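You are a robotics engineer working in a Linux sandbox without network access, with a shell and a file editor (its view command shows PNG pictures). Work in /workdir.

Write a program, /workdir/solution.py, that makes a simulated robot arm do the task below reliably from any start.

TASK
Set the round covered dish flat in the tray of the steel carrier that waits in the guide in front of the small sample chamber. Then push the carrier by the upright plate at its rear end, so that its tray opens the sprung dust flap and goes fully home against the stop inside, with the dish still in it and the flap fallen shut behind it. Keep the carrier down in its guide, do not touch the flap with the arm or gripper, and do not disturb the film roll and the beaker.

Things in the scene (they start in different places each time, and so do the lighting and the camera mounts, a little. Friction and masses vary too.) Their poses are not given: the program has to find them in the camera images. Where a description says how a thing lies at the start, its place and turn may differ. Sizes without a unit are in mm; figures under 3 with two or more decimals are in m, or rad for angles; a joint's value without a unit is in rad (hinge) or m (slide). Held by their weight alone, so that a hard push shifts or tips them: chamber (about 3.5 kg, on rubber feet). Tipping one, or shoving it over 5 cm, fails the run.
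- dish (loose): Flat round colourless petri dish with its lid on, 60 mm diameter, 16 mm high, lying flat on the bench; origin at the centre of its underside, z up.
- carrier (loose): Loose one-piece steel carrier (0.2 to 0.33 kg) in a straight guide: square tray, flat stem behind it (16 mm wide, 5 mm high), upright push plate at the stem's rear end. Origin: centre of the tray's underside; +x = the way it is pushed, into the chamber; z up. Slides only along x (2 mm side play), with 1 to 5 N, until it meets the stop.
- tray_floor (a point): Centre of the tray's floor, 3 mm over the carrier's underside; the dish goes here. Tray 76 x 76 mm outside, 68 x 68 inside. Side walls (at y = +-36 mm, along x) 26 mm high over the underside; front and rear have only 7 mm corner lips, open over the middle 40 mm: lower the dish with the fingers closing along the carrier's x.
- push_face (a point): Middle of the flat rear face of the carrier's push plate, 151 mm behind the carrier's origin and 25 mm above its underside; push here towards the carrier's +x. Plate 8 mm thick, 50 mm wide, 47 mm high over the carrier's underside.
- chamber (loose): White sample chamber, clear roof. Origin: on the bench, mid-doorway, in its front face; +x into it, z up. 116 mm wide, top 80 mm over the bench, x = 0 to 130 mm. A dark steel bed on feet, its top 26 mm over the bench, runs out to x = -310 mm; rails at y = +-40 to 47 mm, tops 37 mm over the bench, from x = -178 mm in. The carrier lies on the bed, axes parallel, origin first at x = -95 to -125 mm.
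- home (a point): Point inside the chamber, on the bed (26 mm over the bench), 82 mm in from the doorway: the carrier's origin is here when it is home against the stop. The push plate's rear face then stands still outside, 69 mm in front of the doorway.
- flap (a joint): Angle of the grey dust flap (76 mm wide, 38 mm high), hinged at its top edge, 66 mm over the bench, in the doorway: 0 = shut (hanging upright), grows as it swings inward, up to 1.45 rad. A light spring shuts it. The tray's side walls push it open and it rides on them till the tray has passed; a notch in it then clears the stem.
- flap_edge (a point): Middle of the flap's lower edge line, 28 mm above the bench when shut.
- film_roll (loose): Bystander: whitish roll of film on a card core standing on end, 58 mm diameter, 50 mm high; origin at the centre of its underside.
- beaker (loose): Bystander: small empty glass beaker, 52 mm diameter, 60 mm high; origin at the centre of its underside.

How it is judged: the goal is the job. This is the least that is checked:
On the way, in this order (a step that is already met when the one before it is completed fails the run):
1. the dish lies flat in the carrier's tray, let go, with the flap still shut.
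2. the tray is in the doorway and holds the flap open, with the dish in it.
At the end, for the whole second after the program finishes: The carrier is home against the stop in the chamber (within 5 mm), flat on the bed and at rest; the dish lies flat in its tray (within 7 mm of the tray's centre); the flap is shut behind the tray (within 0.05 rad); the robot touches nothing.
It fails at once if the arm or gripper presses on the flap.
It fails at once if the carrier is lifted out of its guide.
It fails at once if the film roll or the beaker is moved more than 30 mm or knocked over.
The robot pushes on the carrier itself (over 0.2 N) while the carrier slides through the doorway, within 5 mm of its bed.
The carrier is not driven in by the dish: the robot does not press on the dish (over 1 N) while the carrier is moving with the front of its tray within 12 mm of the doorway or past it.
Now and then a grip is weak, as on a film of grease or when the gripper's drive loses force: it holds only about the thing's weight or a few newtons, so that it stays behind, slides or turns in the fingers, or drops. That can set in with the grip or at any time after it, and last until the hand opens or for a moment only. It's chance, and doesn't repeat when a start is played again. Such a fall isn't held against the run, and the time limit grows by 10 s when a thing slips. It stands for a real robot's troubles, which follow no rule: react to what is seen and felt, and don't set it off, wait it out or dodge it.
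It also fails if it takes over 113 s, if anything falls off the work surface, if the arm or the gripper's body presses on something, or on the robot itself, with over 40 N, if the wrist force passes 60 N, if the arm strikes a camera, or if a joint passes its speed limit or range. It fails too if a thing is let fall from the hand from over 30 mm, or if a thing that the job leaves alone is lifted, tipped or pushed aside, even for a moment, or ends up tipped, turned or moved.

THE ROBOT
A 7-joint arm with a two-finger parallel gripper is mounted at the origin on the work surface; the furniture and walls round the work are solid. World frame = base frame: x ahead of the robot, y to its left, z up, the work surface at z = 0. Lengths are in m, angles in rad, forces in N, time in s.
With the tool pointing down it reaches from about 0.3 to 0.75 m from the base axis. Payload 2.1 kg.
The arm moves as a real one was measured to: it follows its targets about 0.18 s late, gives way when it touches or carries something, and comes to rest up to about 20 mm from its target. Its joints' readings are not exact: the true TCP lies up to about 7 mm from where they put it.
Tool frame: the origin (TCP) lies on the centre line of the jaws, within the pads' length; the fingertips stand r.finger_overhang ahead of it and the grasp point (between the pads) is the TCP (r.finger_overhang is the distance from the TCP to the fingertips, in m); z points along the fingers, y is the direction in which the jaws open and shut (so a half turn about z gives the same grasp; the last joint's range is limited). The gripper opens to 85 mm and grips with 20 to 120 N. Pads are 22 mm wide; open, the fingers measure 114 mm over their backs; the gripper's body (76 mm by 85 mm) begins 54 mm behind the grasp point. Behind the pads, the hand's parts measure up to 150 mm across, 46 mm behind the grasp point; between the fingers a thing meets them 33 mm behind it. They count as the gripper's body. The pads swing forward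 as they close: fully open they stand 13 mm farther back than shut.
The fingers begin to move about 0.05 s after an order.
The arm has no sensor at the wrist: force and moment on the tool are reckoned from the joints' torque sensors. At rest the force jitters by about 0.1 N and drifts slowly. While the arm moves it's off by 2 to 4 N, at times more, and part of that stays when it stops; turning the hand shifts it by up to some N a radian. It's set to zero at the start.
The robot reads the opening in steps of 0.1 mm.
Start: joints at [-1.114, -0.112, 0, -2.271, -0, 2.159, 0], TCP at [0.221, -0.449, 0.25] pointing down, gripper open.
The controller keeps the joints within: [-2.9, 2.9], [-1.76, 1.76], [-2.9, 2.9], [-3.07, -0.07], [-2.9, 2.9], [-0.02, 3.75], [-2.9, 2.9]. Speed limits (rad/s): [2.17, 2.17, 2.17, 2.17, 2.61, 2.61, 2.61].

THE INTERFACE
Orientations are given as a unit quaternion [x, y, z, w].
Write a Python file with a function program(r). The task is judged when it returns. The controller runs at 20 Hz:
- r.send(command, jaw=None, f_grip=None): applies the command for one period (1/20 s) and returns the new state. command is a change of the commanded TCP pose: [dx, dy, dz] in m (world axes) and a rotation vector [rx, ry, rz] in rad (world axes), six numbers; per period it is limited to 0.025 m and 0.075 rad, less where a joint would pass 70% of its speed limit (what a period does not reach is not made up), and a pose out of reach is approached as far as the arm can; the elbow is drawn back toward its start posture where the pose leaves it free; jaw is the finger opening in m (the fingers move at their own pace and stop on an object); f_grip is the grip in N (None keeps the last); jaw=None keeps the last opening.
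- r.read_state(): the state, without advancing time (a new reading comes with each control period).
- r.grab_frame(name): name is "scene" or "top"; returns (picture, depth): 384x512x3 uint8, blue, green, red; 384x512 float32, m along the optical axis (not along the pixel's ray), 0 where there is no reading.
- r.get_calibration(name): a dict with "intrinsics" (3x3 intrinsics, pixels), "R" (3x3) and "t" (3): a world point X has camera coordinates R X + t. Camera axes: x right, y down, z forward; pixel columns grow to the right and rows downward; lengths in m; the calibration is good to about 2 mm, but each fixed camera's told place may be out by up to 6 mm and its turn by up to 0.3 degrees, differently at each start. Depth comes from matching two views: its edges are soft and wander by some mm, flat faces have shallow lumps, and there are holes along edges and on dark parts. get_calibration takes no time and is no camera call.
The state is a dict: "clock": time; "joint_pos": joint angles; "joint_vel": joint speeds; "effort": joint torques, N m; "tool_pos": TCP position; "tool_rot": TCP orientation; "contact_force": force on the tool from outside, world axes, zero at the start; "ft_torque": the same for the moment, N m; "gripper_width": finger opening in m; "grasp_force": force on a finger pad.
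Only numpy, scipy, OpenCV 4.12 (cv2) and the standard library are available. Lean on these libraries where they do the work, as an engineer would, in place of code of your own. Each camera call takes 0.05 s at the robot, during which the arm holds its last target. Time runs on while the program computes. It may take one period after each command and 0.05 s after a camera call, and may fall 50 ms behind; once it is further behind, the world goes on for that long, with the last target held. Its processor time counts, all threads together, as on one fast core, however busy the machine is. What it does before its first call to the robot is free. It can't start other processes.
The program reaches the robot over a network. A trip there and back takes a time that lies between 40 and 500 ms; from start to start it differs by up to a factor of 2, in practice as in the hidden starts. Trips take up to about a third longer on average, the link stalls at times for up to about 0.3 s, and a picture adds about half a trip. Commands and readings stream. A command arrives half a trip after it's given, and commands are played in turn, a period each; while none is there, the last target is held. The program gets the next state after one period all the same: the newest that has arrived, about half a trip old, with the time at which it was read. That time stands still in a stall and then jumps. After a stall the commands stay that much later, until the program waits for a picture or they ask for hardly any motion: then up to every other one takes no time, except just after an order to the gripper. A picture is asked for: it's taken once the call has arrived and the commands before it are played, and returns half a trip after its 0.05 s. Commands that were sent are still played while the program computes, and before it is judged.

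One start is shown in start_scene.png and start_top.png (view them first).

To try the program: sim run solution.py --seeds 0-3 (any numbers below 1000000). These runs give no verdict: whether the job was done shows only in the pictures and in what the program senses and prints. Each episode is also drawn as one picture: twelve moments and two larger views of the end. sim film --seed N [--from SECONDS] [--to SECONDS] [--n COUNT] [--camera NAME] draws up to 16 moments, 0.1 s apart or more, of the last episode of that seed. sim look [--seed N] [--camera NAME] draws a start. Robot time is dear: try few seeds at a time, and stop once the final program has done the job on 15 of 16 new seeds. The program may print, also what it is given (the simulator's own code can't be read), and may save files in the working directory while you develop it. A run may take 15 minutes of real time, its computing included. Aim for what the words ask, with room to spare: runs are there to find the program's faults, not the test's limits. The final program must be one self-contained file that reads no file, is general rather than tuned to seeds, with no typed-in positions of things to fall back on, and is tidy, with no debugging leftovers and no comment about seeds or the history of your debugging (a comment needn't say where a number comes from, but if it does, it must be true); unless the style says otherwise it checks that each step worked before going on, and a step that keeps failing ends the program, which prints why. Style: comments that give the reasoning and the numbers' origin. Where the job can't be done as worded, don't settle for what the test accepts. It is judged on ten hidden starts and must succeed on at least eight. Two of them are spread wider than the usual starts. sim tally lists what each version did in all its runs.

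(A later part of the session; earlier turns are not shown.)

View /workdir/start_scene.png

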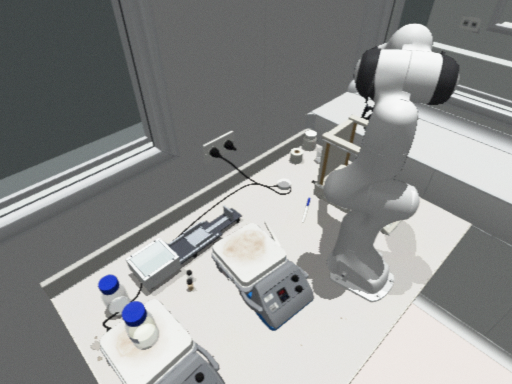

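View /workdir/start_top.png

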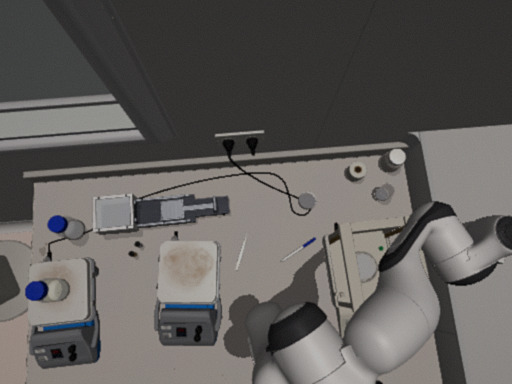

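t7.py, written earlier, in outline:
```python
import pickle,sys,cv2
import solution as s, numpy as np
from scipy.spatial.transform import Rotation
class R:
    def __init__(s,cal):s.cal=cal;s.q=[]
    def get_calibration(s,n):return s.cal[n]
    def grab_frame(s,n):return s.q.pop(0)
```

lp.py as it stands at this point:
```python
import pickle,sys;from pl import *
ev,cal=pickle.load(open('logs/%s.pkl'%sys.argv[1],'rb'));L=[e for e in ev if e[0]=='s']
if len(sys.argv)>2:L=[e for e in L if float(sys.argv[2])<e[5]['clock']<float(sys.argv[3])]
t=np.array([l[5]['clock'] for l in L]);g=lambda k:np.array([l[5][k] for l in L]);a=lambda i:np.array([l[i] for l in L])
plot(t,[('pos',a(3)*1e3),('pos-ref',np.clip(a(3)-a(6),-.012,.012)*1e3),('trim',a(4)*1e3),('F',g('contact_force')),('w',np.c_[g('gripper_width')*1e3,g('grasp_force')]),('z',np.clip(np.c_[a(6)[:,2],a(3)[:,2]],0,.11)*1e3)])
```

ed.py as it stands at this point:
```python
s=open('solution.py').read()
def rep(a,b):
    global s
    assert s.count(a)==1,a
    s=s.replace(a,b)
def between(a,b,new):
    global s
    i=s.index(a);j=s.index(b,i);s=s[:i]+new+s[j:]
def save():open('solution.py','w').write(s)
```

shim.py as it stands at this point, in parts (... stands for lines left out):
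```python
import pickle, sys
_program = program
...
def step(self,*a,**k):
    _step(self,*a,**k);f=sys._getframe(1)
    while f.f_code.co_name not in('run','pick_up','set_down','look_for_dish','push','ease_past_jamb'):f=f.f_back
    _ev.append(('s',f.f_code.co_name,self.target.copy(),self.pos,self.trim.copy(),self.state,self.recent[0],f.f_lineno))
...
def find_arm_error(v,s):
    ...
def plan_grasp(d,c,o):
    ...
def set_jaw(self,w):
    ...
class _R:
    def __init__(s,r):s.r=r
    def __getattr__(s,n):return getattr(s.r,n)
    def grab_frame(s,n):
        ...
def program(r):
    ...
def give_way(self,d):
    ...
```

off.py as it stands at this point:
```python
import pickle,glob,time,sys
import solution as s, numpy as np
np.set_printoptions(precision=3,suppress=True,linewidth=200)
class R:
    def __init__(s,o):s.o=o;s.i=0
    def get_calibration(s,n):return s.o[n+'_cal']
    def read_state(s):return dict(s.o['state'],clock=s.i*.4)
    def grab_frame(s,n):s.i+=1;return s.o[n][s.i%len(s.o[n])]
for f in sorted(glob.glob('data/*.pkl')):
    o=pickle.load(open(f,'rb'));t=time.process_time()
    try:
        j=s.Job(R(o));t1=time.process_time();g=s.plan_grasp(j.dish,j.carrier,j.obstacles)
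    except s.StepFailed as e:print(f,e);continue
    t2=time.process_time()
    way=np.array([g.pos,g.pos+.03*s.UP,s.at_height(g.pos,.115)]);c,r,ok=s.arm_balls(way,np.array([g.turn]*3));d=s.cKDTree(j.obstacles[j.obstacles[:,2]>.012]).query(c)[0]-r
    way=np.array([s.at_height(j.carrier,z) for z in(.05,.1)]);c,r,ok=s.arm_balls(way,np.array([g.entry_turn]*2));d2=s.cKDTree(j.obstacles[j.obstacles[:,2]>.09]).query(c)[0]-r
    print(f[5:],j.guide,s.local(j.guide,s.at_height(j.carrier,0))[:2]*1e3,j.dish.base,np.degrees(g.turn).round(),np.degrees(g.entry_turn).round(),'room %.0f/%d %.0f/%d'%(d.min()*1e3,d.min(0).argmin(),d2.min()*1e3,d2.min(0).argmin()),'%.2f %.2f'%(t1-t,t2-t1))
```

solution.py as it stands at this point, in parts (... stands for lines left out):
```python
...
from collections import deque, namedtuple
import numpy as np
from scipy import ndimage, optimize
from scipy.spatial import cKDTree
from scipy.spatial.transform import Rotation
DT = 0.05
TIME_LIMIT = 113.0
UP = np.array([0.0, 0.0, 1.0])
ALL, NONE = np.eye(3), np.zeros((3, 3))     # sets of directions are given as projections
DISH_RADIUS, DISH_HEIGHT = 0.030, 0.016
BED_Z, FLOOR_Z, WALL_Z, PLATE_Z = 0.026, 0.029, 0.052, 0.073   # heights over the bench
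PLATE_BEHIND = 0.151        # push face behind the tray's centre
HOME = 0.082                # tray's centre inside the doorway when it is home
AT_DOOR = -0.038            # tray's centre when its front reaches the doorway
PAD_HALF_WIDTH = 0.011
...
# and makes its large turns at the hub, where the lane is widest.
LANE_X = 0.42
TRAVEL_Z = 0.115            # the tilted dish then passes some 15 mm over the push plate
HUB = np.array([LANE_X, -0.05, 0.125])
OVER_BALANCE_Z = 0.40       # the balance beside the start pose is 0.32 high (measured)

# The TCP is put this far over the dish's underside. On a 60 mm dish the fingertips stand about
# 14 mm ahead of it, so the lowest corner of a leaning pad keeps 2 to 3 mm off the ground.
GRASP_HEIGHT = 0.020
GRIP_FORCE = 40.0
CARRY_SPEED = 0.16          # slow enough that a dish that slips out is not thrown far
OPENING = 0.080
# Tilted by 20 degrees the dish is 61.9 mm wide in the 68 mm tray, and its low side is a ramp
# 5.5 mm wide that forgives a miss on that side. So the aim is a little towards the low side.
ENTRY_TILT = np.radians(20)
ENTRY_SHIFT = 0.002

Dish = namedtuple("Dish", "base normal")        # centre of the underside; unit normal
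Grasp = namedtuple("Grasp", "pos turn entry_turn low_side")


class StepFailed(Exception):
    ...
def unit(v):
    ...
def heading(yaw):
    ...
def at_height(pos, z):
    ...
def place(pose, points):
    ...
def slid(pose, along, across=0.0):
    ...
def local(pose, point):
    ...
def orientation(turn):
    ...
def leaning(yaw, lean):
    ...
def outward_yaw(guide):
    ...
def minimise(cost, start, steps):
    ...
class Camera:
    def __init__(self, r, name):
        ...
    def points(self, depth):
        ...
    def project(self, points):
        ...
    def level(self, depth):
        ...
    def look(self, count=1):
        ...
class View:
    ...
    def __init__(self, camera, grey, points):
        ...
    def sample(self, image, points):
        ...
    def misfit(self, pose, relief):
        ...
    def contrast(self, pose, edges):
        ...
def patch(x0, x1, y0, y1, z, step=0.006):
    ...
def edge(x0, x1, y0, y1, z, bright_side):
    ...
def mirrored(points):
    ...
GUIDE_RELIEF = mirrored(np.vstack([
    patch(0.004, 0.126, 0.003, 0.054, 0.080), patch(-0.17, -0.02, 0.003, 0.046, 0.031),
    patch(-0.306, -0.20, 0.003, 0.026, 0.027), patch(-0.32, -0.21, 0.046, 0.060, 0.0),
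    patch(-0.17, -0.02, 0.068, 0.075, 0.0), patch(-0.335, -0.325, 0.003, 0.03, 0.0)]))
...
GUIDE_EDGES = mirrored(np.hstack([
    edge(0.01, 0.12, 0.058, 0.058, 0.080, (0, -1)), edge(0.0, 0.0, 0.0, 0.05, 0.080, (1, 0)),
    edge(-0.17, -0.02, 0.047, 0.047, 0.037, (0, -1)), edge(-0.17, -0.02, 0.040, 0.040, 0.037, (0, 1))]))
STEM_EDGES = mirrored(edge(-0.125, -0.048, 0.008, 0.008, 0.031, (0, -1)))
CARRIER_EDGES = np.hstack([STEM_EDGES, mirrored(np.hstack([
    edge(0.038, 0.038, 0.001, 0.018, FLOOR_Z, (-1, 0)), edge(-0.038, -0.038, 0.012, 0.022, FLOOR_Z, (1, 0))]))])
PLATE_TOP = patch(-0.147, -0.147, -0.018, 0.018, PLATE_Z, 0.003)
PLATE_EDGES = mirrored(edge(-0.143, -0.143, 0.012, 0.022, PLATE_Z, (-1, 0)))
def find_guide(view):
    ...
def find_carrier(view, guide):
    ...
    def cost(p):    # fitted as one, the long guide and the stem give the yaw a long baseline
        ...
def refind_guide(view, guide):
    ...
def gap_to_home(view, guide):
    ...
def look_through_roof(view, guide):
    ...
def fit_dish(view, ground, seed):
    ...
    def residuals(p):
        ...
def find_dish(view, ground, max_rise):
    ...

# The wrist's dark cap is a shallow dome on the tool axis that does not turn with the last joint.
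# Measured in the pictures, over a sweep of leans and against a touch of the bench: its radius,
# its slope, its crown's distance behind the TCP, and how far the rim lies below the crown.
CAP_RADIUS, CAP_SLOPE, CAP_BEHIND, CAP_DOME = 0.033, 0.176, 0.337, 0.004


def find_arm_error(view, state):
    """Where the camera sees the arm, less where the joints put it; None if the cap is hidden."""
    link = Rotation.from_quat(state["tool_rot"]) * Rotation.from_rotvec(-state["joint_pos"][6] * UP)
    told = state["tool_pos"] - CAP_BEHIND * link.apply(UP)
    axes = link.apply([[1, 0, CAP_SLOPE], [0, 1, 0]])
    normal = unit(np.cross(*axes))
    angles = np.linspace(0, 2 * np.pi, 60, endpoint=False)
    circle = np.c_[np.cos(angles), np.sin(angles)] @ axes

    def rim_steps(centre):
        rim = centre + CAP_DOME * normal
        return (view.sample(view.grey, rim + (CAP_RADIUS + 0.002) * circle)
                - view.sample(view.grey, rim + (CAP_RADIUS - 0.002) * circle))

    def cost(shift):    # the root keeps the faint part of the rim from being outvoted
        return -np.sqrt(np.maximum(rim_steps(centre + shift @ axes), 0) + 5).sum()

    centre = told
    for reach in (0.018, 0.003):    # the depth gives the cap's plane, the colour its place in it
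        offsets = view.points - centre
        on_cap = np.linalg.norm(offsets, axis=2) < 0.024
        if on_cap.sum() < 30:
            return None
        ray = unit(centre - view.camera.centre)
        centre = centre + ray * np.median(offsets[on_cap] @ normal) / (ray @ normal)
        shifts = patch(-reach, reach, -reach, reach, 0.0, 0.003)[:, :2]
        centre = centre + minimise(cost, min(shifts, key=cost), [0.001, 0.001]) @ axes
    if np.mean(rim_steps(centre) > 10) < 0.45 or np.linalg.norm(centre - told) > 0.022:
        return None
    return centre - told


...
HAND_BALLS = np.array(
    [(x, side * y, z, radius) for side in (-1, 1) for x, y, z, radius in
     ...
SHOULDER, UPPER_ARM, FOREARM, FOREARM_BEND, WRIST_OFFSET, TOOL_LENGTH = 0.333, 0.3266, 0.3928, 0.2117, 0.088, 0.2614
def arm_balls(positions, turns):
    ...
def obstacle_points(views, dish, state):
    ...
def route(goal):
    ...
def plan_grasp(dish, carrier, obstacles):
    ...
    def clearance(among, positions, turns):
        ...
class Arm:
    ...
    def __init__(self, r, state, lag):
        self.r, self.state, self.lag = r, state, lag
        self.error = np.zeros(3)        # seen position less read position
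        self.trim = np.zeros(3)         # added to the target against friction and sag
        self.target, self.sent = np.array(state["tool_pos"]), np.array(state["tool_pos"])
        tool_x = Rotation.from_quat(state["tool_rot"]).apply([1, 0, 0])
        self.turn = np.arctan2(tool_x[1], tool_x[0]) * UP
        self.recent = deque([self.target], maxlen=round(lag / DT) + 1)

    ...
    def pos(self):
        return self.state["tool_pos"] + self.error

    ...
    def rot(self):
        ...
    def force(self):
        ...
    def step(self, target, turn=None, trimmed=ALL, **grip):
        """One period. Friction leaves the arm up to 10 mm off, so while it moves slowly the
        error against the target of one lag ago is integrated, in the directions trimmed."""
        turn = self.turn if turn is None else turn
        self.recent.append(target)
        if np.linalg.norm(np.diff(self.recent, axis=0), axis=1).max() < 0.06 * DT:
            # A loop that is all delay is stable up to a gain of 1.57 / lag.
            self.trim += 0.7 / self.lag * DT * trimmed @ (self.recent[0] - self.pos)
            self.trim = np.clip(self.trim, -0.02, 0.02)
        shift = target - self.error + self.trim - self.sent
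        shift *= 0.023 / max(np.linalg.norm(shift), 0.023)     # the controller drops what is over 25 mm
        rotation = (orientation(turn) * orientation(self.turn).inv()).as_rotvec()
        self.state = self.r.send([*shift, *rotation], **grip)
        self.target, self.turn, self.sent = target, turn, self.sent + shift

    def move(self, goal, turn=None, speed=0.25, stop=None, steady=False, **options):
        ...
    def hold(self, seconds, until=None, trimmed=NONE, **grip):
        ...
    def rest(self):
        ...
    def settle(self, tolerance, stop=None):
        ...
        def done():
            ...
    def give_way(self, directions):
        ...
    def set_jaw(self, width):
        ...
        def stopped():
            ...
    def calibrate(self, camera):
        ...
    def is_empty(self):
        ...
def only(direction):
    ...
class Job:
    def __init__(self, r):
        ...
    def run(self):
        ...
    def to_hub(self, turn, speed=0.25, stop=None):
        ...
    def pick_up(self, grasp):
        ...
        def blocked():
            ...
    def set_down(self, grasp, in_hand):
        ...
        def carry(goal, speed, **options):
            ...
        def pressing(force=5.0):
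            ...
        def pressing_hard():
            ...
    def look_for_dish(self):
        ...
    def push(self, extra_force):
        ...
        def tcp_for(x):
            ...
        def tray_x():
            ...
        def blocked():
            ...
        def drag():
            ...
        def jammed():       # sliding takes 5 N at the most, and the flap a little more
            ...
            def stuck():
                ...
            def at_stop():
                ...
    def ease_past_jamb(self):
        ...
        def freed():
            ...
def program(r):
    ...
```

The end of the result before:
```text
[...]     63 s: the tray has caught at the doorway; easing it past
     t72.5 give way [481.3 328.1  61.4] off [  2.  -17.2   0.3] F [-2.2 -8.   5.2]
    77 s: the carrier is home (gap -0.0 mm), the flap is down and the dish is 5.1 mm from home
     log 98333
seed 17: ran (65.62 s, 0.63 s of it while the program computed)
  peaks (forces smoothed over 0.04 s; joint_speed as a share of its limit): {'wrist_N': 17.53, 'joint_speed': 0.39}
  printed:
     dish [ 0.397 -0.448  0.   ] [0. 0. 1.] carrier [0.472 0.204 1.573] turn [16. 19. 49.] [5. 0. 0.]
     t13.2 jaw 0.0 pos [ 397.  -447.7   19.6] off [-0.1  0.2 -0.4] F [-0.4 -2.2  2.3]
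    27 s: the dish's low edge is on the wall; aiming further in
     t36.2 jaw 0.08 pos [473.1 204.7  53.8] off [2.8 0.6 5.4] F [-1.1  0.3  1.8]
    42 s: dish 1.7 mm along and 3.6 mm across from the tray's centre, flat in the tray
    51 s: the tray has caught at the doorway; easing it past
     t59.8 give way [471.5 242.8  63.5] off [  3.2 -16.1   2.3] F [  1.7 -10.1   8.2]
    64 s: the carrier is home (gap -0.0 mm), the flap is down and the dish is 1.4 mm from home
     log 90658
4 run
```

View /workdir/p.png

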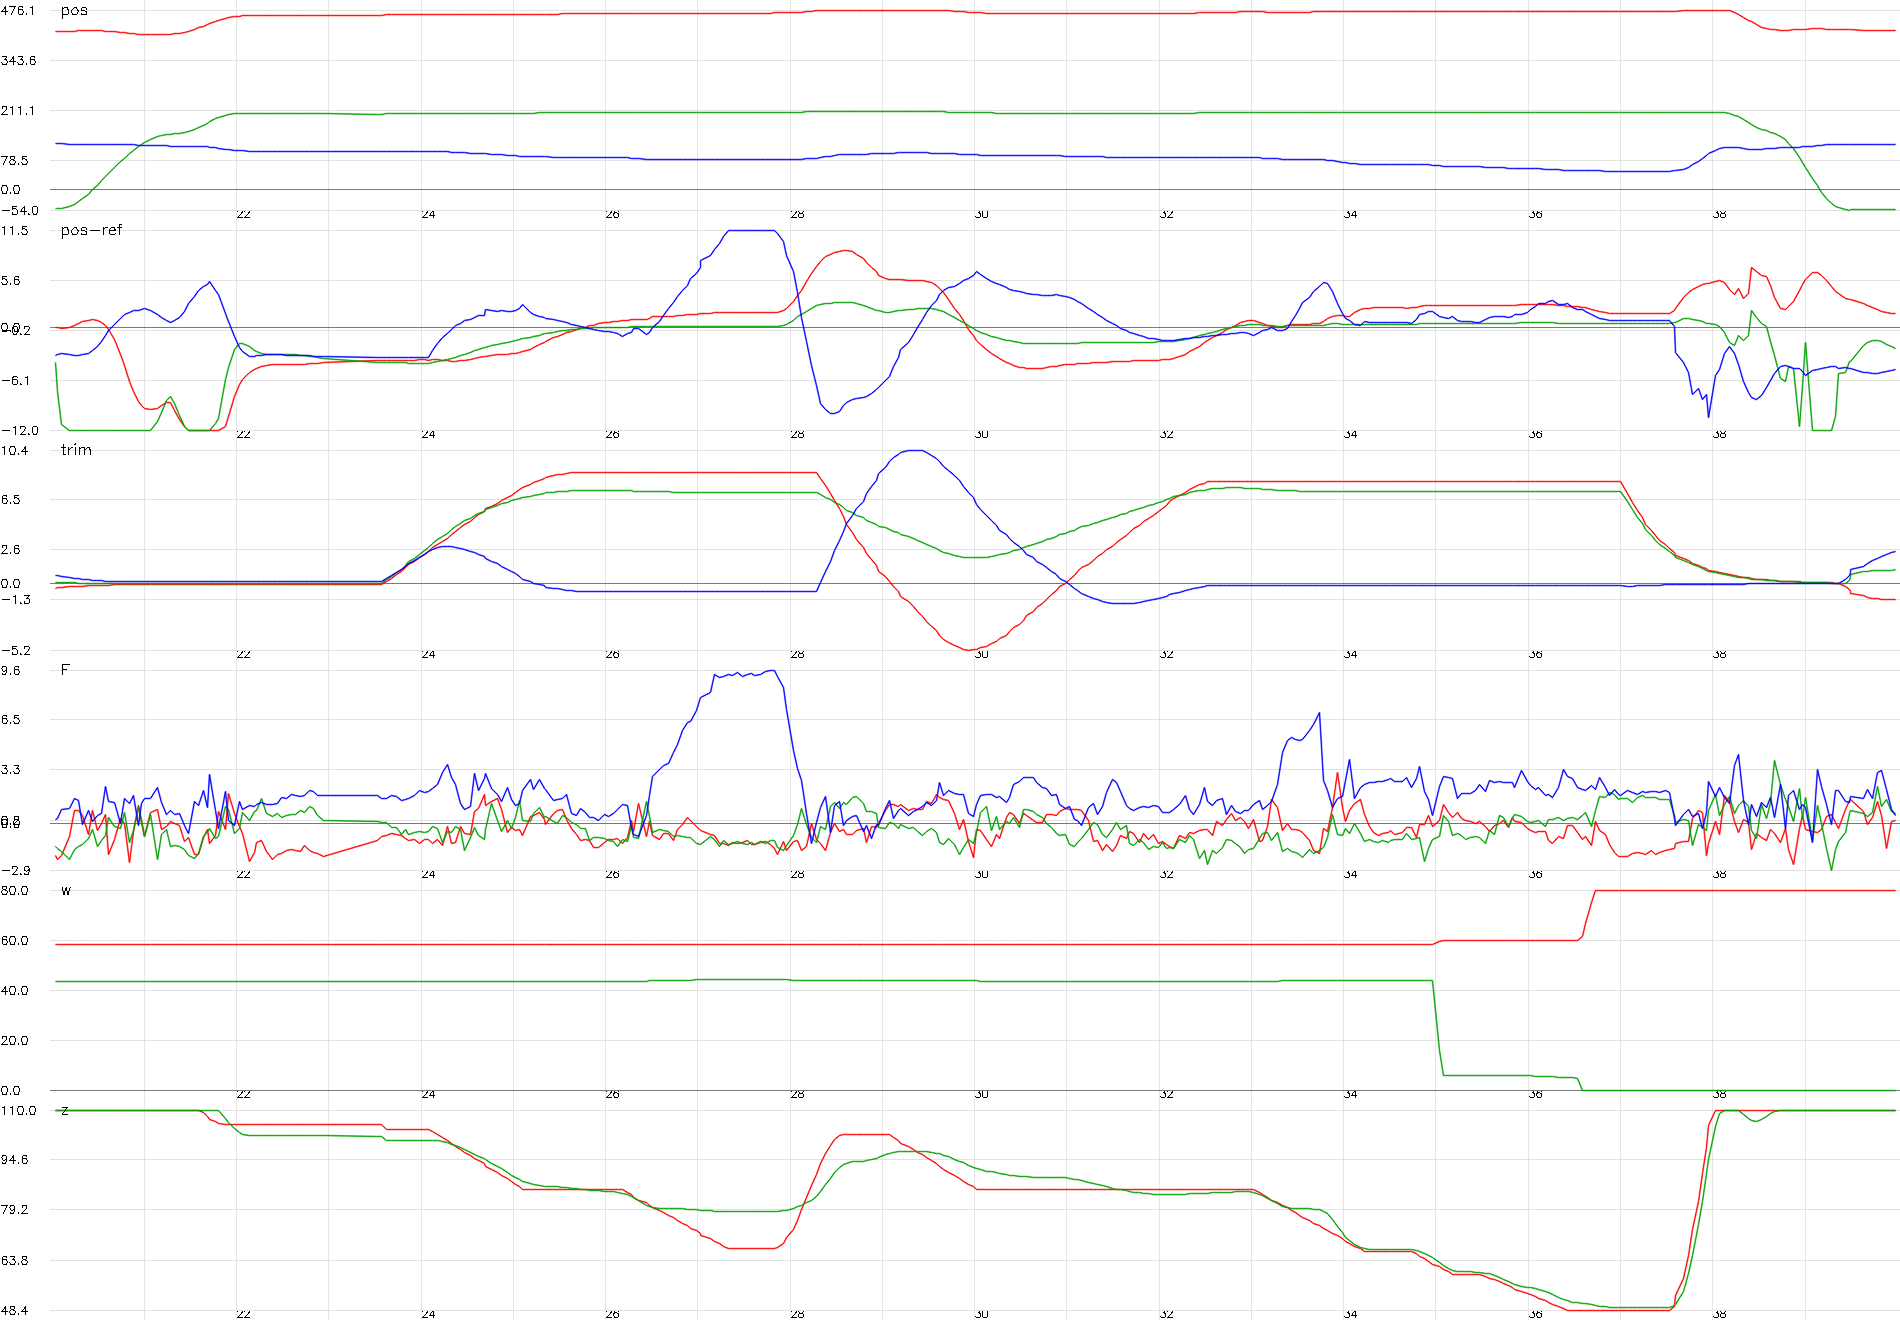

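```bash
cd /workdir; cat > gr.py <<'E'
def program(r):
    j=Job(r);arm=j.arm;g=plan_grasp(j.dish,j.carrier,j.obstacles);sc=Camera(r,'scene')
    arm.move(at_height(arm.target, OVER_BALANCE_Z), jaw=OPENING)
    arm.move(at_height(HUB, OVER_BALANCE_Z), g.turn*UP, speed=0.28)
    for yaw in (40,0,40):
        g=g._replace(turn=leaning(np.radians(yaw),np.radians(20)),pos=j.dish.base+.02*UP)
        d0=j.dish.base;ih=j.pick_up(g);print('in hand',ih*1e3,arm.pos*1e3,arm.state['gripper_width']);sc.look();j.top.look();arm.hold(.1)
        arm.set_jaw(OPENING);j.to_hub(0*UP);arm.move(HUB+[0,.1,0]);arm.hold(.3);j.dish=find_dish(j.top.look(2),j.ground,.06);arm.hold(.1)
        d=(j.dish.base-d0)*1e3;print('yaw',yaw,'moved',d.round(1),'along x_tool %.1f closing %.1f'%(d@heading(np.radians(yaw)),d@heading(np.radians(yaw+90))))
E
(cat solution.py gr.py; sed 's/while f.f_code.co_name not in(/while f.f_code.co_name not in("program",/' shim.py) > ex3.py; sim run ex3.py --seeds 13
```

```text
seed 13: ran (54.83 s, 0.51 s of it while the program computed)
  peaks (forces smoothed over 0.04 s; joint_speed as a share of its limit): {'wrist_N': 8.26, 'joint_speed': 0.35}
  printed:
     dish [ 0.401 -0.3    0.   ] [0. 0. 1.] carrier [0.436 0.243 1.555] turn [20. -1. -3.] [ 0. -0. -1.]
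     t9.4 arm err [-0.6  0.2  0.9] q [-0.46  0.25 -0.07 -2.3  -0.42  2.35 -0.9 ]
     t12.6 jaw 0.0 pos [ 401.1 -299.7   19. ] off [ 0.3 -0.1 -1. ] F [ 4.4 -0.3  1. ]
    in hand [ 3.3663095  -0.         11.11433473] [ 402.40356202 -300.69927257   19.55838071] 0.05841
     t14.8 jaw 0.08 pos [ 402.1 -301.2   19.6] off [ 1.3 -1.5 -0.4] F [ 4.6 -0.4  1.5]
    yaw 40 moved [-2.4  4.6  0. ] along x_tool 1.1 closing 5.0
     t26.2 arm err [-1.4  0.1  0.3] q [-0.43  0.33 -0.14 -2.14 -0.15  2.16 -0.46]
     t29.3 jaw 0.0 pos [ 399.1 -295.8   18.7] off [ 0.7 -0.7 -1.3] F [ 3.6 -1.2 -0.2]
    in hand [ 1.70504664 -0.         10.4203405 ] [ 400.4149003  -296.17498846   18.34496359] 0.05841
     t31.3 jaw 0.08 pos [ 400.4 -296.2   18.3] off [ 2.  -1.2 -1.7] F [ 3.1 -1.2  1.5]
    yaw 0 moved [0.7 5.5 0. ] along x_tool 0.7 closing 5.5
     t41.7 arm err [-0.3 -0.1 -0.2] q [-0.34  0.24 -0.18 -2.31 -0.39  2.36 -0.9 ]
     t44.9 jaw 0.0 pos [ 399.8 -288.4   19.3] off [ 0.7  1.1 -0.7] F [3.5 1.  1.4]
    in hand [ 2.52706127 -0.         11.74154355] [ 401.14062273 -289.48003138   19.88232395] 0.058174
     t46.8 jaw 0.08 pos [ 401.1 -289.5   19.9] off [ 2.   0.  -0.1] F [ 5.1 -1.4  1.9]
    yaw 40 moved [-4.6  5.7  0. ] along x_tool 0.2 closing 7.3
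     log 26875
seed 13 drawn, picture: /workdir/pics/film_59_13.png
1 run
```

```bash
cd /workdir; cat > t14.py <<'E'
from t7 import *
ev,cal=pickle.load(open('logs/26875.pkl','rb'));r=R(cal);cams={n:s.Camera(r,n) for n in cal};st=None;rows={'top':[],'scene':[]};last=None
for e in ev:
    if e[0]=='s':st=e
    if e[0]=='f':
        n=e[1];r.q=[e[2]];v=cams[n].look()
        if (n,id(st))==last:continue
        last=(n,id(st));c=np.array([.401,-.296,.008]);u,w=v.camera.project(c).astype(int);k=12
        im=cv2.resize(cv2.convertScaleAbs(e[2][0][w-22:w+16,u-19:u+19],alpha=1.3),None,fx=k,fy=k,interpolation=cv2.INTER_CUBIC)
        f=lambda p:tuple(((v.camera.project(p)-[u-19,w-22]+.5)*k).astype(int))
        if st and st[3][2]<.1:
            Rm=Rotation.from_quat(st[5]['tool_rot']);hw=st[5]['gripper_width']/2
            for sy in(-1,1):
                cv2.polylines(im,[np.array([f(st[3]+Rm.apply([x,sy*hw,z])) for x,z in((-.011,.013),(.011,.013),(.011,-.02),(-.011,-.02))])],True,(0,0,255))
        d=s.find_dish(v,0*v.height,.024) if n=='top' else None
        if d:
            for z in(0,.016):cv2.polylines(im,[np.array([f(d.base+.03*s.heading(a)+[0,0,z]) for a in np.linspace(0,6.28,40)])],True,(0,255,0))
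        if n=='scene' or d or (st and st[3][2]<.1):rows[n].append(im)
A=rows['scene'][:4];B=rows['top'];print(len(B))
while len(B)<12:B.append(0*B[0])
cv2.imwrite('a.png',np.vstack([np.hstack(A),np.hstack(B[:4]),np.hstack(B[4:8])]))
E
python3 t14.py; python3 lp.py 26875 8 34
```

View /workdir/a.png

View /workdir/p.png

```text
10
```

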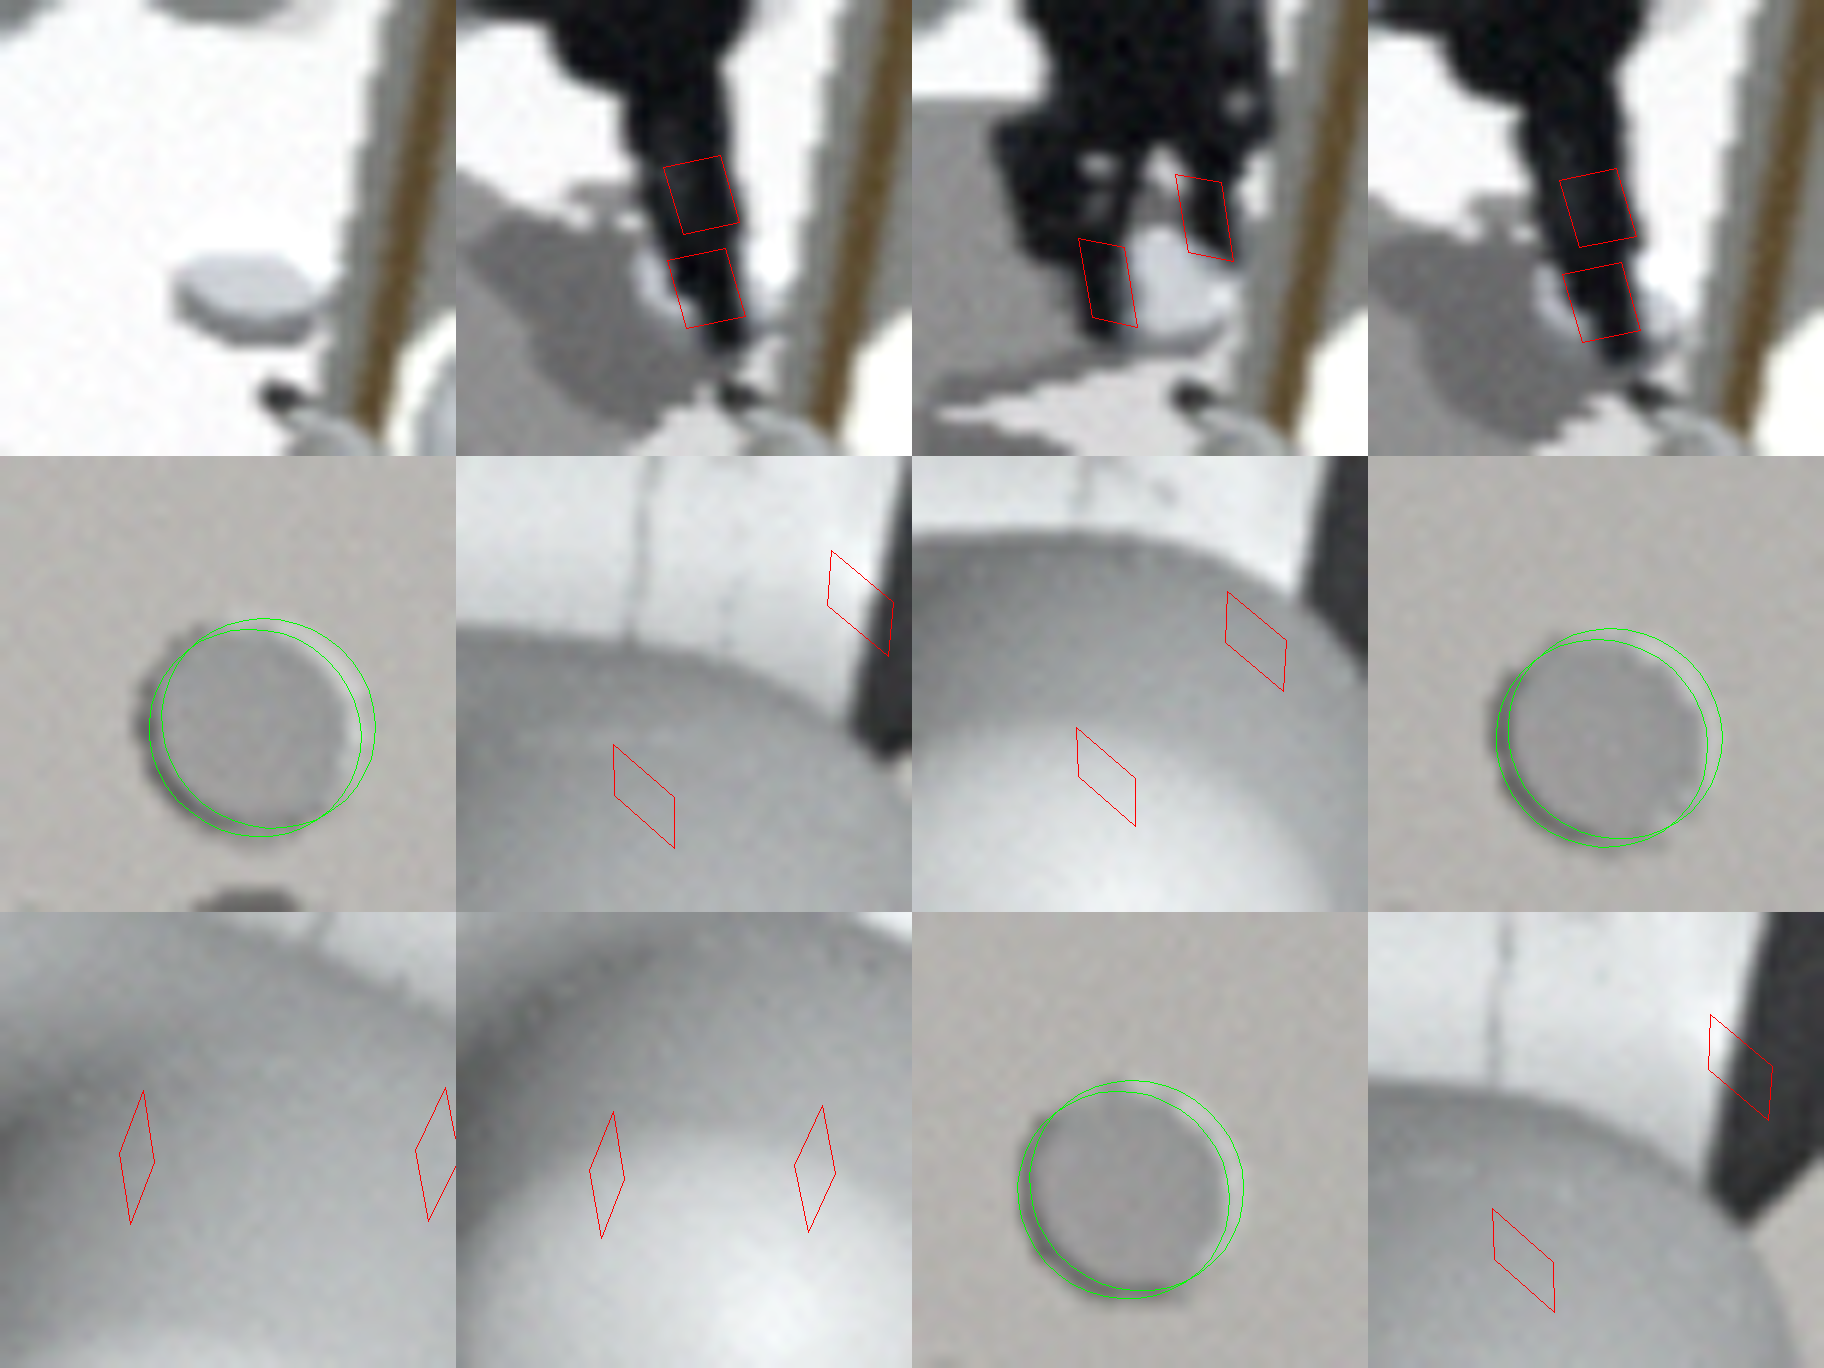

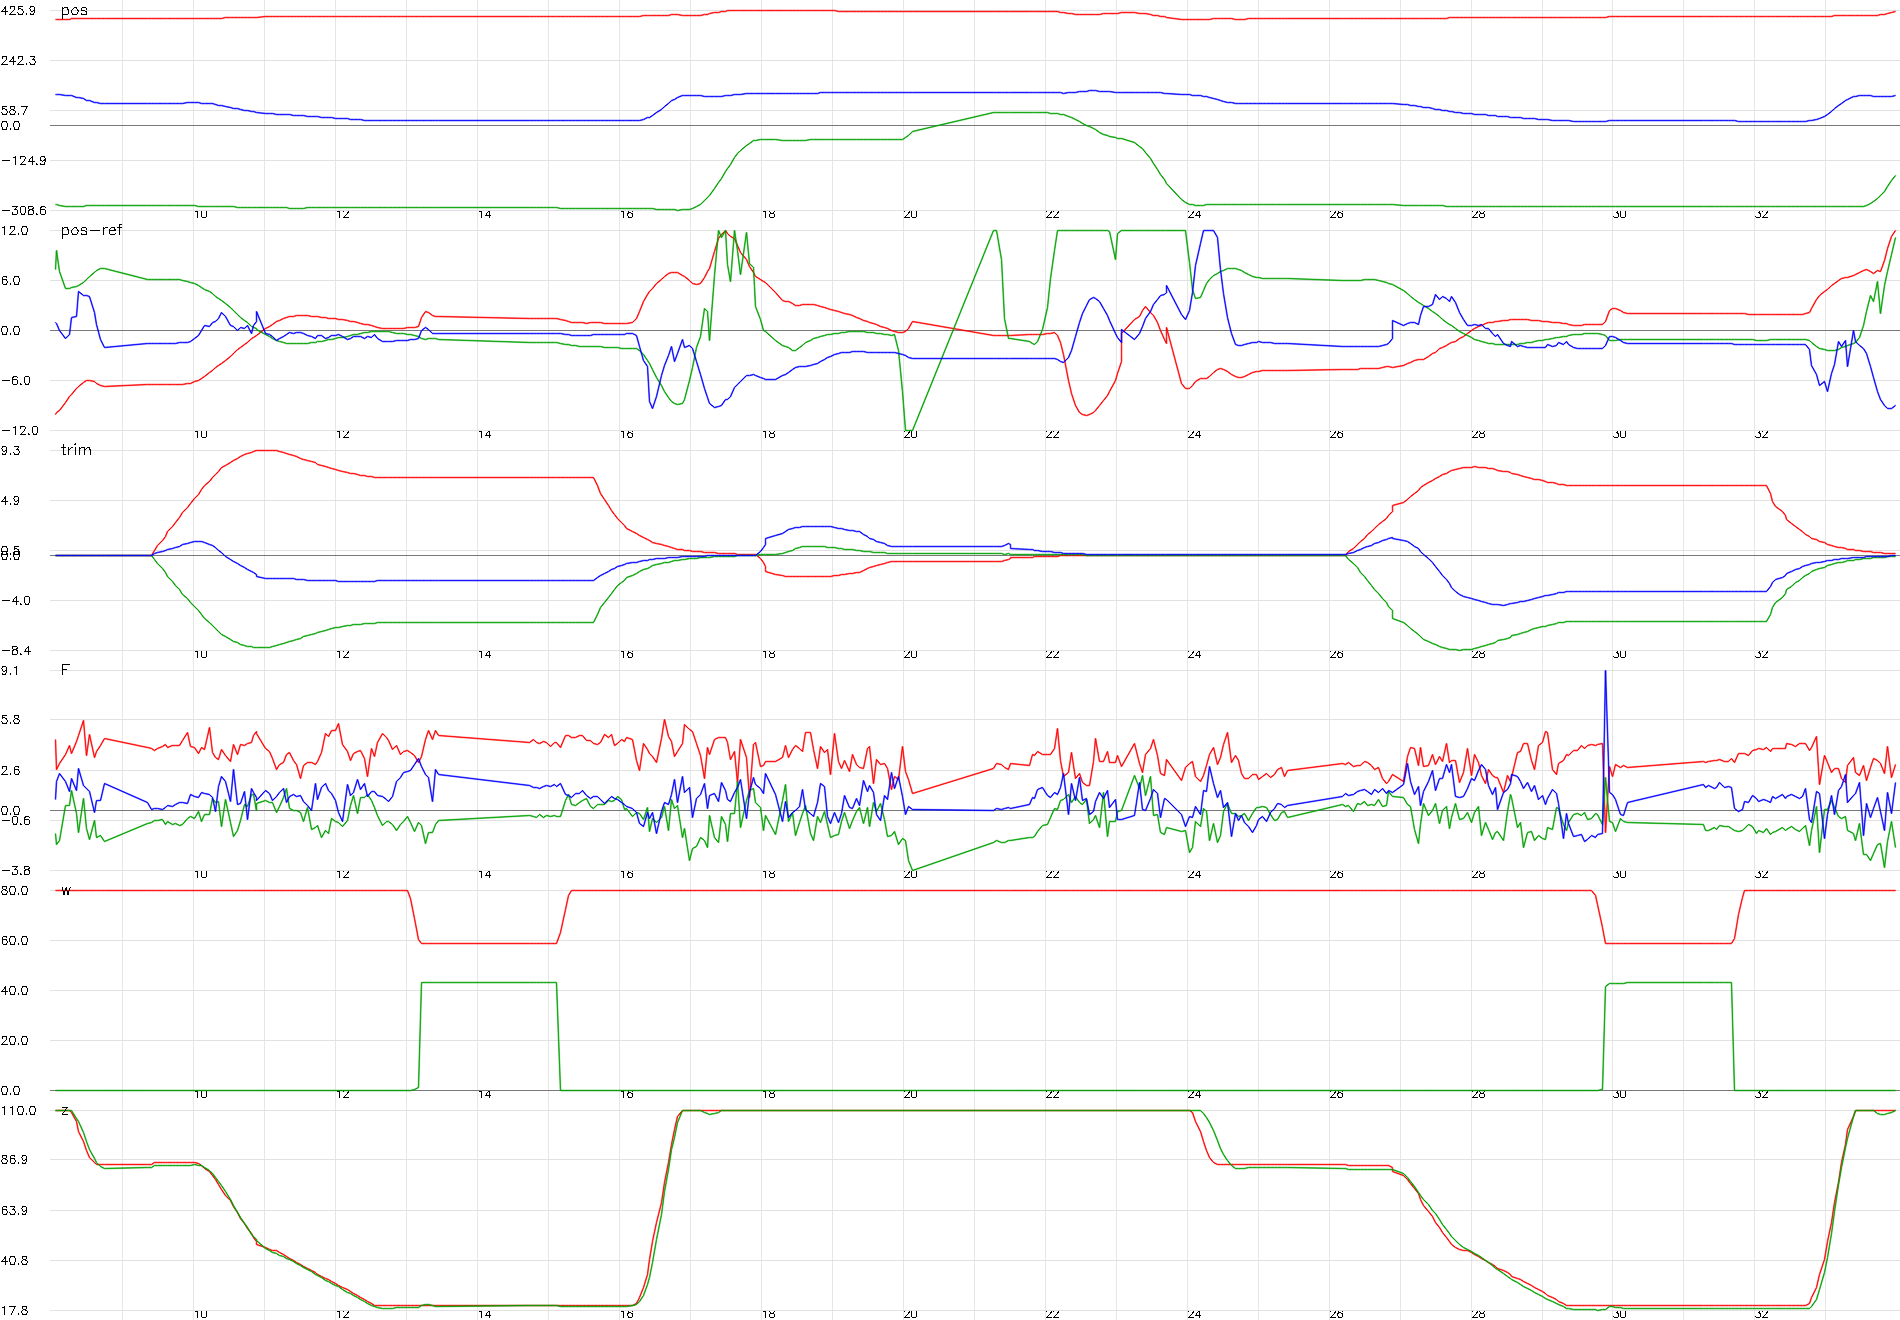

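```bash
cd /workdir; cat > t15.py <<'E'
from t7 import *
np.set_printoptions(precision=2)
ev,cal=pickle.load(open('logs/26875.pkl','rb'));r=R(cal);cams={n:s.Camera(r,n) for n in cal};st=None
for i,e in enumerate(ev):
    if e[0]=='f':
        n=e[1];r.q=[e[2]];v=cams[n].look();nx=[x for x in ev[i:] if x[0]=='s'][:2]
        if nx and nx[-1][5]['clock']>5:
            S=nx[-1][5];er=s.find_arm_error(v,S);print(n,round(S['clock'],1),S['tool_pos']*1e3,None if er is None else er*1e3)
for n in cal:print(n,cams[n].centre*1e3,(-cal[n]['R'].T@cal[n]['t'])*1e3,np.degrees(Rotation.from_matrix(cams[n].R.T@cal[n]['R']).as_rotvec()))
# bench flatness
import glob
for n in('top',):
  acc=[]
  for f in glob.glob('data/*.pkl'):
    o=pickle.load(open(f,'rb'));r=R({n:o[n+'_cal']});r.q=list(o[n][:2]);v=s.Camera(r,n).look(2)
    acc.append([[np.median(v.sample(v.height,s.patch(x-.02,x+.02,y-.03,y+.03,0)))*1e3 for y in np.arange(.7,-.5,-.1)] for x in (.53,.4,.25,.05,-.1)])
  print(np.median(acc,0).round(1))
E
python3 t15.py
```

```text
top 9.4 [ 394.22 -293.57   83.44] [-0.82  0.07  0.81]
scene 14.8 [ 402.72 -301.4    18.72] None
top 14.8 [ 402.72 -301.4    18.72] [-0.92 -0.03  0.8 ]
top 21.3 [420.    48.68 120.71] [-0.92  3.57  1.26]
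top 21.3 [420.    48.68 120.71] [-0.33  0.05  0.66]
top 26.2 [ 394.3  -289.32   82.16] [-1.56 -0.07  0.25]
scene 31.3 [ 401.76 -296.29   18.02] None
top 31.3 [ 401.76 -296.29   18.02] [-1.2  -0.93 -0.54]
top 36.9 [419.36  48.13 122.51] [-0.85  4.43  0.23]
top 36.9 [419.36  48.13 122.51] [-0.19  0.04  0.17]
top 41.7 [ 394.14 -283.86   83.1 ] [-0.54 -0.26 -0.29]
scene 46.8 [ 401.47 -289.41   20.11] None
top 46.8 [ 401.47 -289.41   20.11] [-0.74  0.32  0.58]
top 53.2 [419.74  49.   121.78] [-0.76  3.29  0.51]
top 53.2 [419.74  49.   121.78] [-0.32  0.38  0.92]
top [ 176.42   34.79 1356.33] [ 176.42   34.79 1357.37] [-0.01  0.25  0.  ]
scene [-279.68  733.52  993.18] [-279.68  733.52  993.67] [0.07 0.17 0.  ]
[[ -0.3   0.1  64.6  13.6   2.3   1.5   0.5   2.4   0.   -0.2   4.1  -0. ]
 [107.5   1.8   1.1   1.4   1.3   0.7   0.   -0.4   0.4   0.9   0.    0.2]
 [105.7  80.2  -0.2   0.6 104.8 104.    0.6  -0.    0.5  70.   83.3 485.3]
 [111.3  74.9   0.1   1.7  92.7  77.7 197.2 653.1 695.2  27.  706.7 709.7]
 [  0.3   0.1  -0.2  -0.   -0.   -0.    9.4 673.4 709.1 704.2 732.1 701.3]]
```

```bash
cd /workdir; cat > gr.py <<'E'
def program(r):
    j=Job(r);arm=j.arm;g=plan_grasp(j.dish,j.carrier,j.obstacles)
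    arm.move(at_height(arm.target, OVER_BALANCE_Z), jaw=OPENING)
    arm.move(at_height(HUB, OVER_BALANCE_Z), g.turn*UP, speed=0.28)
    def look(yaw,lean):
        arm.rest();p=arm.pos+arm.rot.apply([0,0,.011]);q=arm.state['joint_pos']
        arm.set_jaw(OPENING);arm.move(arm.target+.03*UP,speed=.04);arm.move(at_height(arm.target,.12))
        if arm.target[1]<-.1:arm.move(HUB)
        arm.move(np.array([.42,max(arm.target[1]+.22,.17),.15]) if p[1]>-.1 else HUB+[0,.1,0],0*UP);arm.hold(.3)
        j.dish=find_dish(j.top.look(2),j.ground,.06);d=(j.dish.base-p)*1e3
        print('RES at',p[:2].round(2),'yaw %.0f lean %.0f'%(yaw,lean),'closing err %.1f'%(d@heading(np.radians(yaw+90))),'x_tool %.1f'%(d@heading(np.radians(yaw))),'cap',(arm.error*1e3).round(1),'q5 %.2f'%q[4])
    j.pick_up(g);look(np.degrees(g.turn[2]),np.degrees(np.linalg.norm(g.turn[:2])))
    g=plan_grasp(j.dish,j.carrier,j.obstacles);j.pick_up(g);j.to_hub(g.turn);arm.move(np.array([.42,-.05,.04]),speed=.08);arm.move(np.array([.42,-.05,.02]),speed=.02,steady=True)
    look(np.degrees(g.turn[2]),np.degrees(np.linalg.norm(g.turn[:2])))
    for yaw,lean in((0,0),(-90,0),(80,0),(0,20)):
        g=g._replace(turn=leaning(np.radians(yaw),np.radians(lean)),pos=j.dish.base+.019*UP);j.pick_up(g);look(yaw,lean)
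E
cat solution.py gr.py > ex3.py; sim run ex3.py --seeds 11,14
```

```text
seed 11: ran (95.64 s, 0.97 s of it while the program computed)
  peaks (forces smoothed over 0.04 s; joint_speed as a share of its limit): {'wrist_N': 10.13, 'joint_speed': 0.67}
  printed:
    RES at [ 0.41 -0.34] yaw 40 lean 20 closing err 7.5 x_tool 3.3 cap [-3.6 -0.3 -0.7] q5 -0.42
    RES at [ 0.41 -0.05] yaw 40 lean 20 closing err 6.5 x_tool 1.6 cap [-3.2 -0.3 -1.2] q5 -0.31
    RES at [ 0.41 -0.05] yaw 0 lean 0 closing err 4.2 x_tool -1.8 cap [-3.2 -1.3 -1.4] q5 -0.01
    RES at [ 0.41 -0.04] yaw -90 lean 0 closing err -7.6 x_tool 1.4 cap [-3.3 -1.5 -1.7] q5 0.02
    RES at [ 0.41 -0.04] yaw 80 lean 0 closing err 8.1 x_tool 2.3 cap [-2.9 -1.3 -1.5] q5 -0.00
    RES at [ 0.4  -0.04] yaw 0 lean 20 closing err 6.1 x_tool 2.9 cap [-4.  -1.  -0.8] q5 -0.02
seed 14: ran (87.58 s, 0.62 s of it while the program computed)
  peaks (forces smoothed over 0.04 s; joint_speed as a share of its limit): {'wrist_N': 10.61, 'joint_speed': 0.67}
  printed:
    RES at [ 0.39 -0.18] yaw 6 lean 20 closing err 4.1 x_tool 2.8 cap [0.2 6.7 1.7] q5 -0.18
    RES at [ 0.41 -0.05] yaw 6 lean 15 closing err 4.8 x_tool 0.4 cap [0.3 6.  0.3] q5 -0.08
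    RES at [ 0.41 -0.05] yaw 0 lean 0 closing err 2.6 x_tool -0.3 cap [ 0.9  5.7 -0.2] q5 -0.00
    RES at [ 0.42 -0.04] yaw -90 lean 0 closing err -5.1 x_tool -1.7 cap [ 0.7  5.8 -0.3] q5 0.02
    RES at [ 0.41 -0.04] yaw 80 lean 0 closing err 6.2 x_tool -0.9 cap [ 0.8  5.9 -0.2] q5 -0.00
    RES at [ 0.41 -0.04] yaw 0 lean 20 closing err 4.3 x_tool 3.3 cap [0.1 6.9 0.2] q5 -0.02
seed 11 drawn, picture: /workdir/pics/film_61_11.png
seed 14 drawn, picture: /workdir/pics/film_61_14.png
2 run
```

```bash
cd /workdir; python3 - <<'E'
from ed import *
rep('''def find_arm_error(view, state):
    """Where the camera sees the arm, less where the joints put it; None if the cap is hidden."""
    link = Rotation.from_quat(state["tool_rot"]) * Rotation.from_rotvec(-state["joint_pos"][6] * UP)
''','''def wrist_frame(state):
    """The tool's orientation without the last joint's turn."""
    return Rotation.from_quat(state["tool_rot"]) * Rotation.from_rotvec(-state["joint_pos"][6] * UP)


def wrist_error(state):
    """The part of the TCP's error that the cap does not show.

    Measured by gripping the dish at several yaws and leans and seeing where that left it: the hand
    hangs as if joint 6 were out by 0.019 rad and joint 5 by 0.015 rad.
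    """
    return CAP_BEHIND * wrist_frame(state).apply([-0.019, -0.015 * np.sin(state["joint_pos"][5]), 0.0])


def find_arm_error(view, state):
    """Where the camera sees the cap, less where the joints put it; None if it is hidden."""
    link = wrist_frame(state)
''')
rep('''        self.error = np.zeros(3)        # seen position less read position
''','''        self.error = np.zeros(3)        # the cap as seen, less the cap as the joints put it
''')
rep('self.target, self.sent = np.array(state["tool_pos"]), np.array(state["tool_pos"])','self.target, self.sent = self.pos, np.array(state["tool_pos"])')
rep('return self.state["tool_pos"] + self.error','return self.state["tool_pos"] + self.error + wrist_error(self.state)')
rep('shift = target - self.error + self.trim - self.sent','shift = target - self.error - wrist_error(self.state) + self.trim - self.sent')
rep('GRASP_HEIGHT = 0.020','GRASP_HEIGHT = 0.021');rep('keeps 2 to 3 mm off','keeps about 4 mm off')
rep('ENTRY_SHIFT = 0.002','ENTRY_SHIFT = 0.003')
save()
E
cat solution.py shim.py > dev.py; sim run dev.py --seeds 11,15,17,2,18,19 > o.txt; grep -v -e 'arm err' -e drawn o.txt
```

```text
seed 11: ran (56.28 s, 0.65 s of it while the program computed)
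  peaks (forces smoothed over 0.04 s; joint_speed as a share of its limit): {'wrist_N': 12.31, 'joint_speed': 0.41}
  printed:
     dish [ 0.413 -0.333  0.   ] [0. 0. 1.] carrier [0.438 0.327 1.525] turn [15. 13. 40.] [ 0. -0. -3.]
     t12.5 jaw 0.0 pos [ 413.6 -333.9   20.4] off [ 0.7 -1.  -0.6] F [2.6 0.9 1.1]
     t28.2 jaw 0.08 pos [430.  327.4  52.3] off [-0.   0.2  3.6] F [-0.   0.2  2. ]
    34 s: dish -0.8 mm along and 1.7 mm across from the tray's centre, flat in the tray
     t49.8 give way [436.2 365.3  60.9] off [ -0.7 -21.5  -0.2] F [-4.  -9.4  5.3]
    54 s: the carrier is home (gap -0.0 mm), the flap is down and the dish is 2.8 mm from home
     log 12729
seed 15: ran (63.88 s, 0.65 s of it while the program computed)
  peaks (forces smoothed over 0.04 s; joint_speed as a share of its limit): {'wrist_N': 11.53, 'joint_speed': 0.45}
  printed:
     dish [ 0.487 -0.257  0.   ] [0. 0. 1.] carrier [0.481 0.3   1.529] turn [ -8. -18.  66.] [ 0. -0. -2.]
     t13.3 jaw 0.0 pos [ 487.3 -257.    20.5] off [ 0.2 -0.3 -0.5] F [-3.  -3.2  0.4]
     t29.3 jaw 0.08 pos [488.3 300.7  52.7] off [0.8 0.9 4.7] F [-3.2 -1.   3.6]
    35 s: dish 2.1 mm along and -3.7 mm across from the tray's centre, flat in the tray
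    45 s: the tray has caught at the doorway; easing it past
     t57.8 give way [482.1 325.   61.6] off [  2.9 -20.4   0.5] F [-0.1 -9.   6. ]
    62 s: the carrier is home (gap -0.0 mm), the flap is down and the dish is 3.6 mm from home
     log 98333
seed 17: ran (54.22 s, 0.6 s of it while the program computed)
  peaks (forces smoothed over 0.04 s; joint_speed as a share of its limit): {'wrist_N': 12.32, 'joint_speed': 0.39}
  printed:
     dish [ 0.397 -0.448  0.   ] [0. 0. 1.] carrier [0.472 0.204 1.573] turn [16. 19. 49.] [5. 0. 0.]
     t13.1 jaw 0.0 pos [ 397.1 -447.9   20.6] off [-0.  -0.  -0.4] F [-0.2 -3.   1.7]
     t28.9 jaw 0.08 pos [467.3 204.6  53.3] off [1.9 0.5 4.4] F [0.  0.3 2. ]
    35 s: dish 1.6 mm along and 2.5 mm across from the tray's centre, flat in the tray
     t48.6 give way [469.2 241.2  62.2] off [  0.5 -14.8   1. ] F [-1.2 -8.8  9.6]
    52 s: the carrier is home (gap 0.5 mm), the flap is down and the dish is 2.2 mm from home
     log 90658
seed 2: ran (52.19 s, 0.66 s of it while the program computed)
  peaks (forces smoothed over 0.04 s; joint_speed as a share of its limit): {'wrist_N': 11.13, 'joint_speed': 0.63}
  printed:
     dish [ 0.495 -0.253  0.   ] [0. 0. 1.] carrier [0.435 0.319 1.532] turn [-18.  -8.  23.] [ 0. -0. -2.]
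     t11.9 jaw 0.0 pos [ 495.9 -252.8   19.8] off [ 0.7  0.5 -1.2] F [ 0.1 -0.3  1.8]
     t26.3 jaw 0.08 pos [443.  318.7  50.3] off [0.4 0.4 2.9] F [-1.1 -1.1 -0.6]
    32 s: dish 3.3 mm along and -7.6 mm across from the tray's centre, flat in the tray
     t46.2 give way [432.3 342.5  61.7] off [ -0.4 -14.1   0.4] F [ -1.2 -10.6   4.1]
    50 s: the carrier is home (gap -0.5 mm), the flap is down and the dish is 5.8 mm from home
     log 77056
seed 18: ran (77.44 s, 0.92 s of it while the program computed)
  peaks (forces smoothed over 0.04 s; joint_speed as a share of its limit): {'wrist_N': 10.74, 'joint_speed': 0.42}
  printed:
     dish [ 0.389 -0.212  0.   ] [0. 0. 1.] carrier [0.456 0.314 1.534] turn [20. -1. -3.] [ 0. -0. -2.]
     t11.4 jaw 0.0 pos [ 388.7 -212.4   20.9] off [-0.1 -0.5 -0.1] F [-0.8 -2.5  0.6]
    15 s: the dish slipped out of the fingers
     t14.6 jaw 0.08 pos [424.6 -53.8 118.9] off [ 4.6 -3.8 -6.1] F [ 0.5 -1.8 -0.4]
    20 s: dish -383.8 mm along and 10.4 mm across from the tray's centre, not in the tray
     dish [ 0.431 -0.069  0.   ] [0. 0. 1.] carrier [0.456 0.314 1.534] turn [15.  1.  6.] [-5.  0. -2.]
     t30.5 jaw 0.0 pos [431.2 -69.5  21. ] off [-0.1 -0.2 -0. ] F [ 1.1 -3.2 -0.4]
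     t44.0 jaw 0.08 pos [449.8 314.2  52.2] off [0.3 0.1 3. ] F [ 0.9 -2.3  0.5]
    50 s: dish 0.3 mm along and 1.9 mm across from the tray's centre, flat in the tray
    59 s: the tray has caught at the doorway; easing it past
     t71.3 give way [452.3 327.3  61.2] off [ -1.3 -20.4   0.1] F [-1.4 -8.9  2.7]
    75 s: the carrier is home (gap -0.5 mm), the flap is down and the dish is 1.4 mm from home
     log 56012
seed 19: ran (71.77 s, 0.51 s of it while the program computed)
  peaks (forces smoothed over 0.04 s; joint_speed as a share of its limit): {'wrist_N': 15.79, 'joint_speed': 0.4}
  printed:
     dish [ 0.413 -0.266  0.   ] [0. 0. 1.] carrier [0.442 0.232 1.533] turn [ 12.  -9. -37.] [-5.  0. -2.]
     t10.8 jaw 0.0 pos [ 413.5 -266.9   20.5] off [ 0.1 -0.6 -0.5] F [-0.5  3.2 -3. ]
     t27.2 jaw 0.08 pos [438.1 231.8  57.1] off [ 1.7 -0.2  8.7] F [ 0.1  0.7 -1.2]
    33 s: dish 0.9 mm along and 0.7 mm across from the tray's centre, flat in the tray
     t47.2 give way [440.8 265.6  61.3] off [ -0.3 -22.7   0.3] F [ -0.9 -10.8   2.8]
     t65.9 give way [442.  265.7  60.1] off [  0.5 -24.   -0.9] F [  0.1 -11.3   4.5]
    Stopped: the carrier stays 214 mm short of home
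     log 86580
6 run
```

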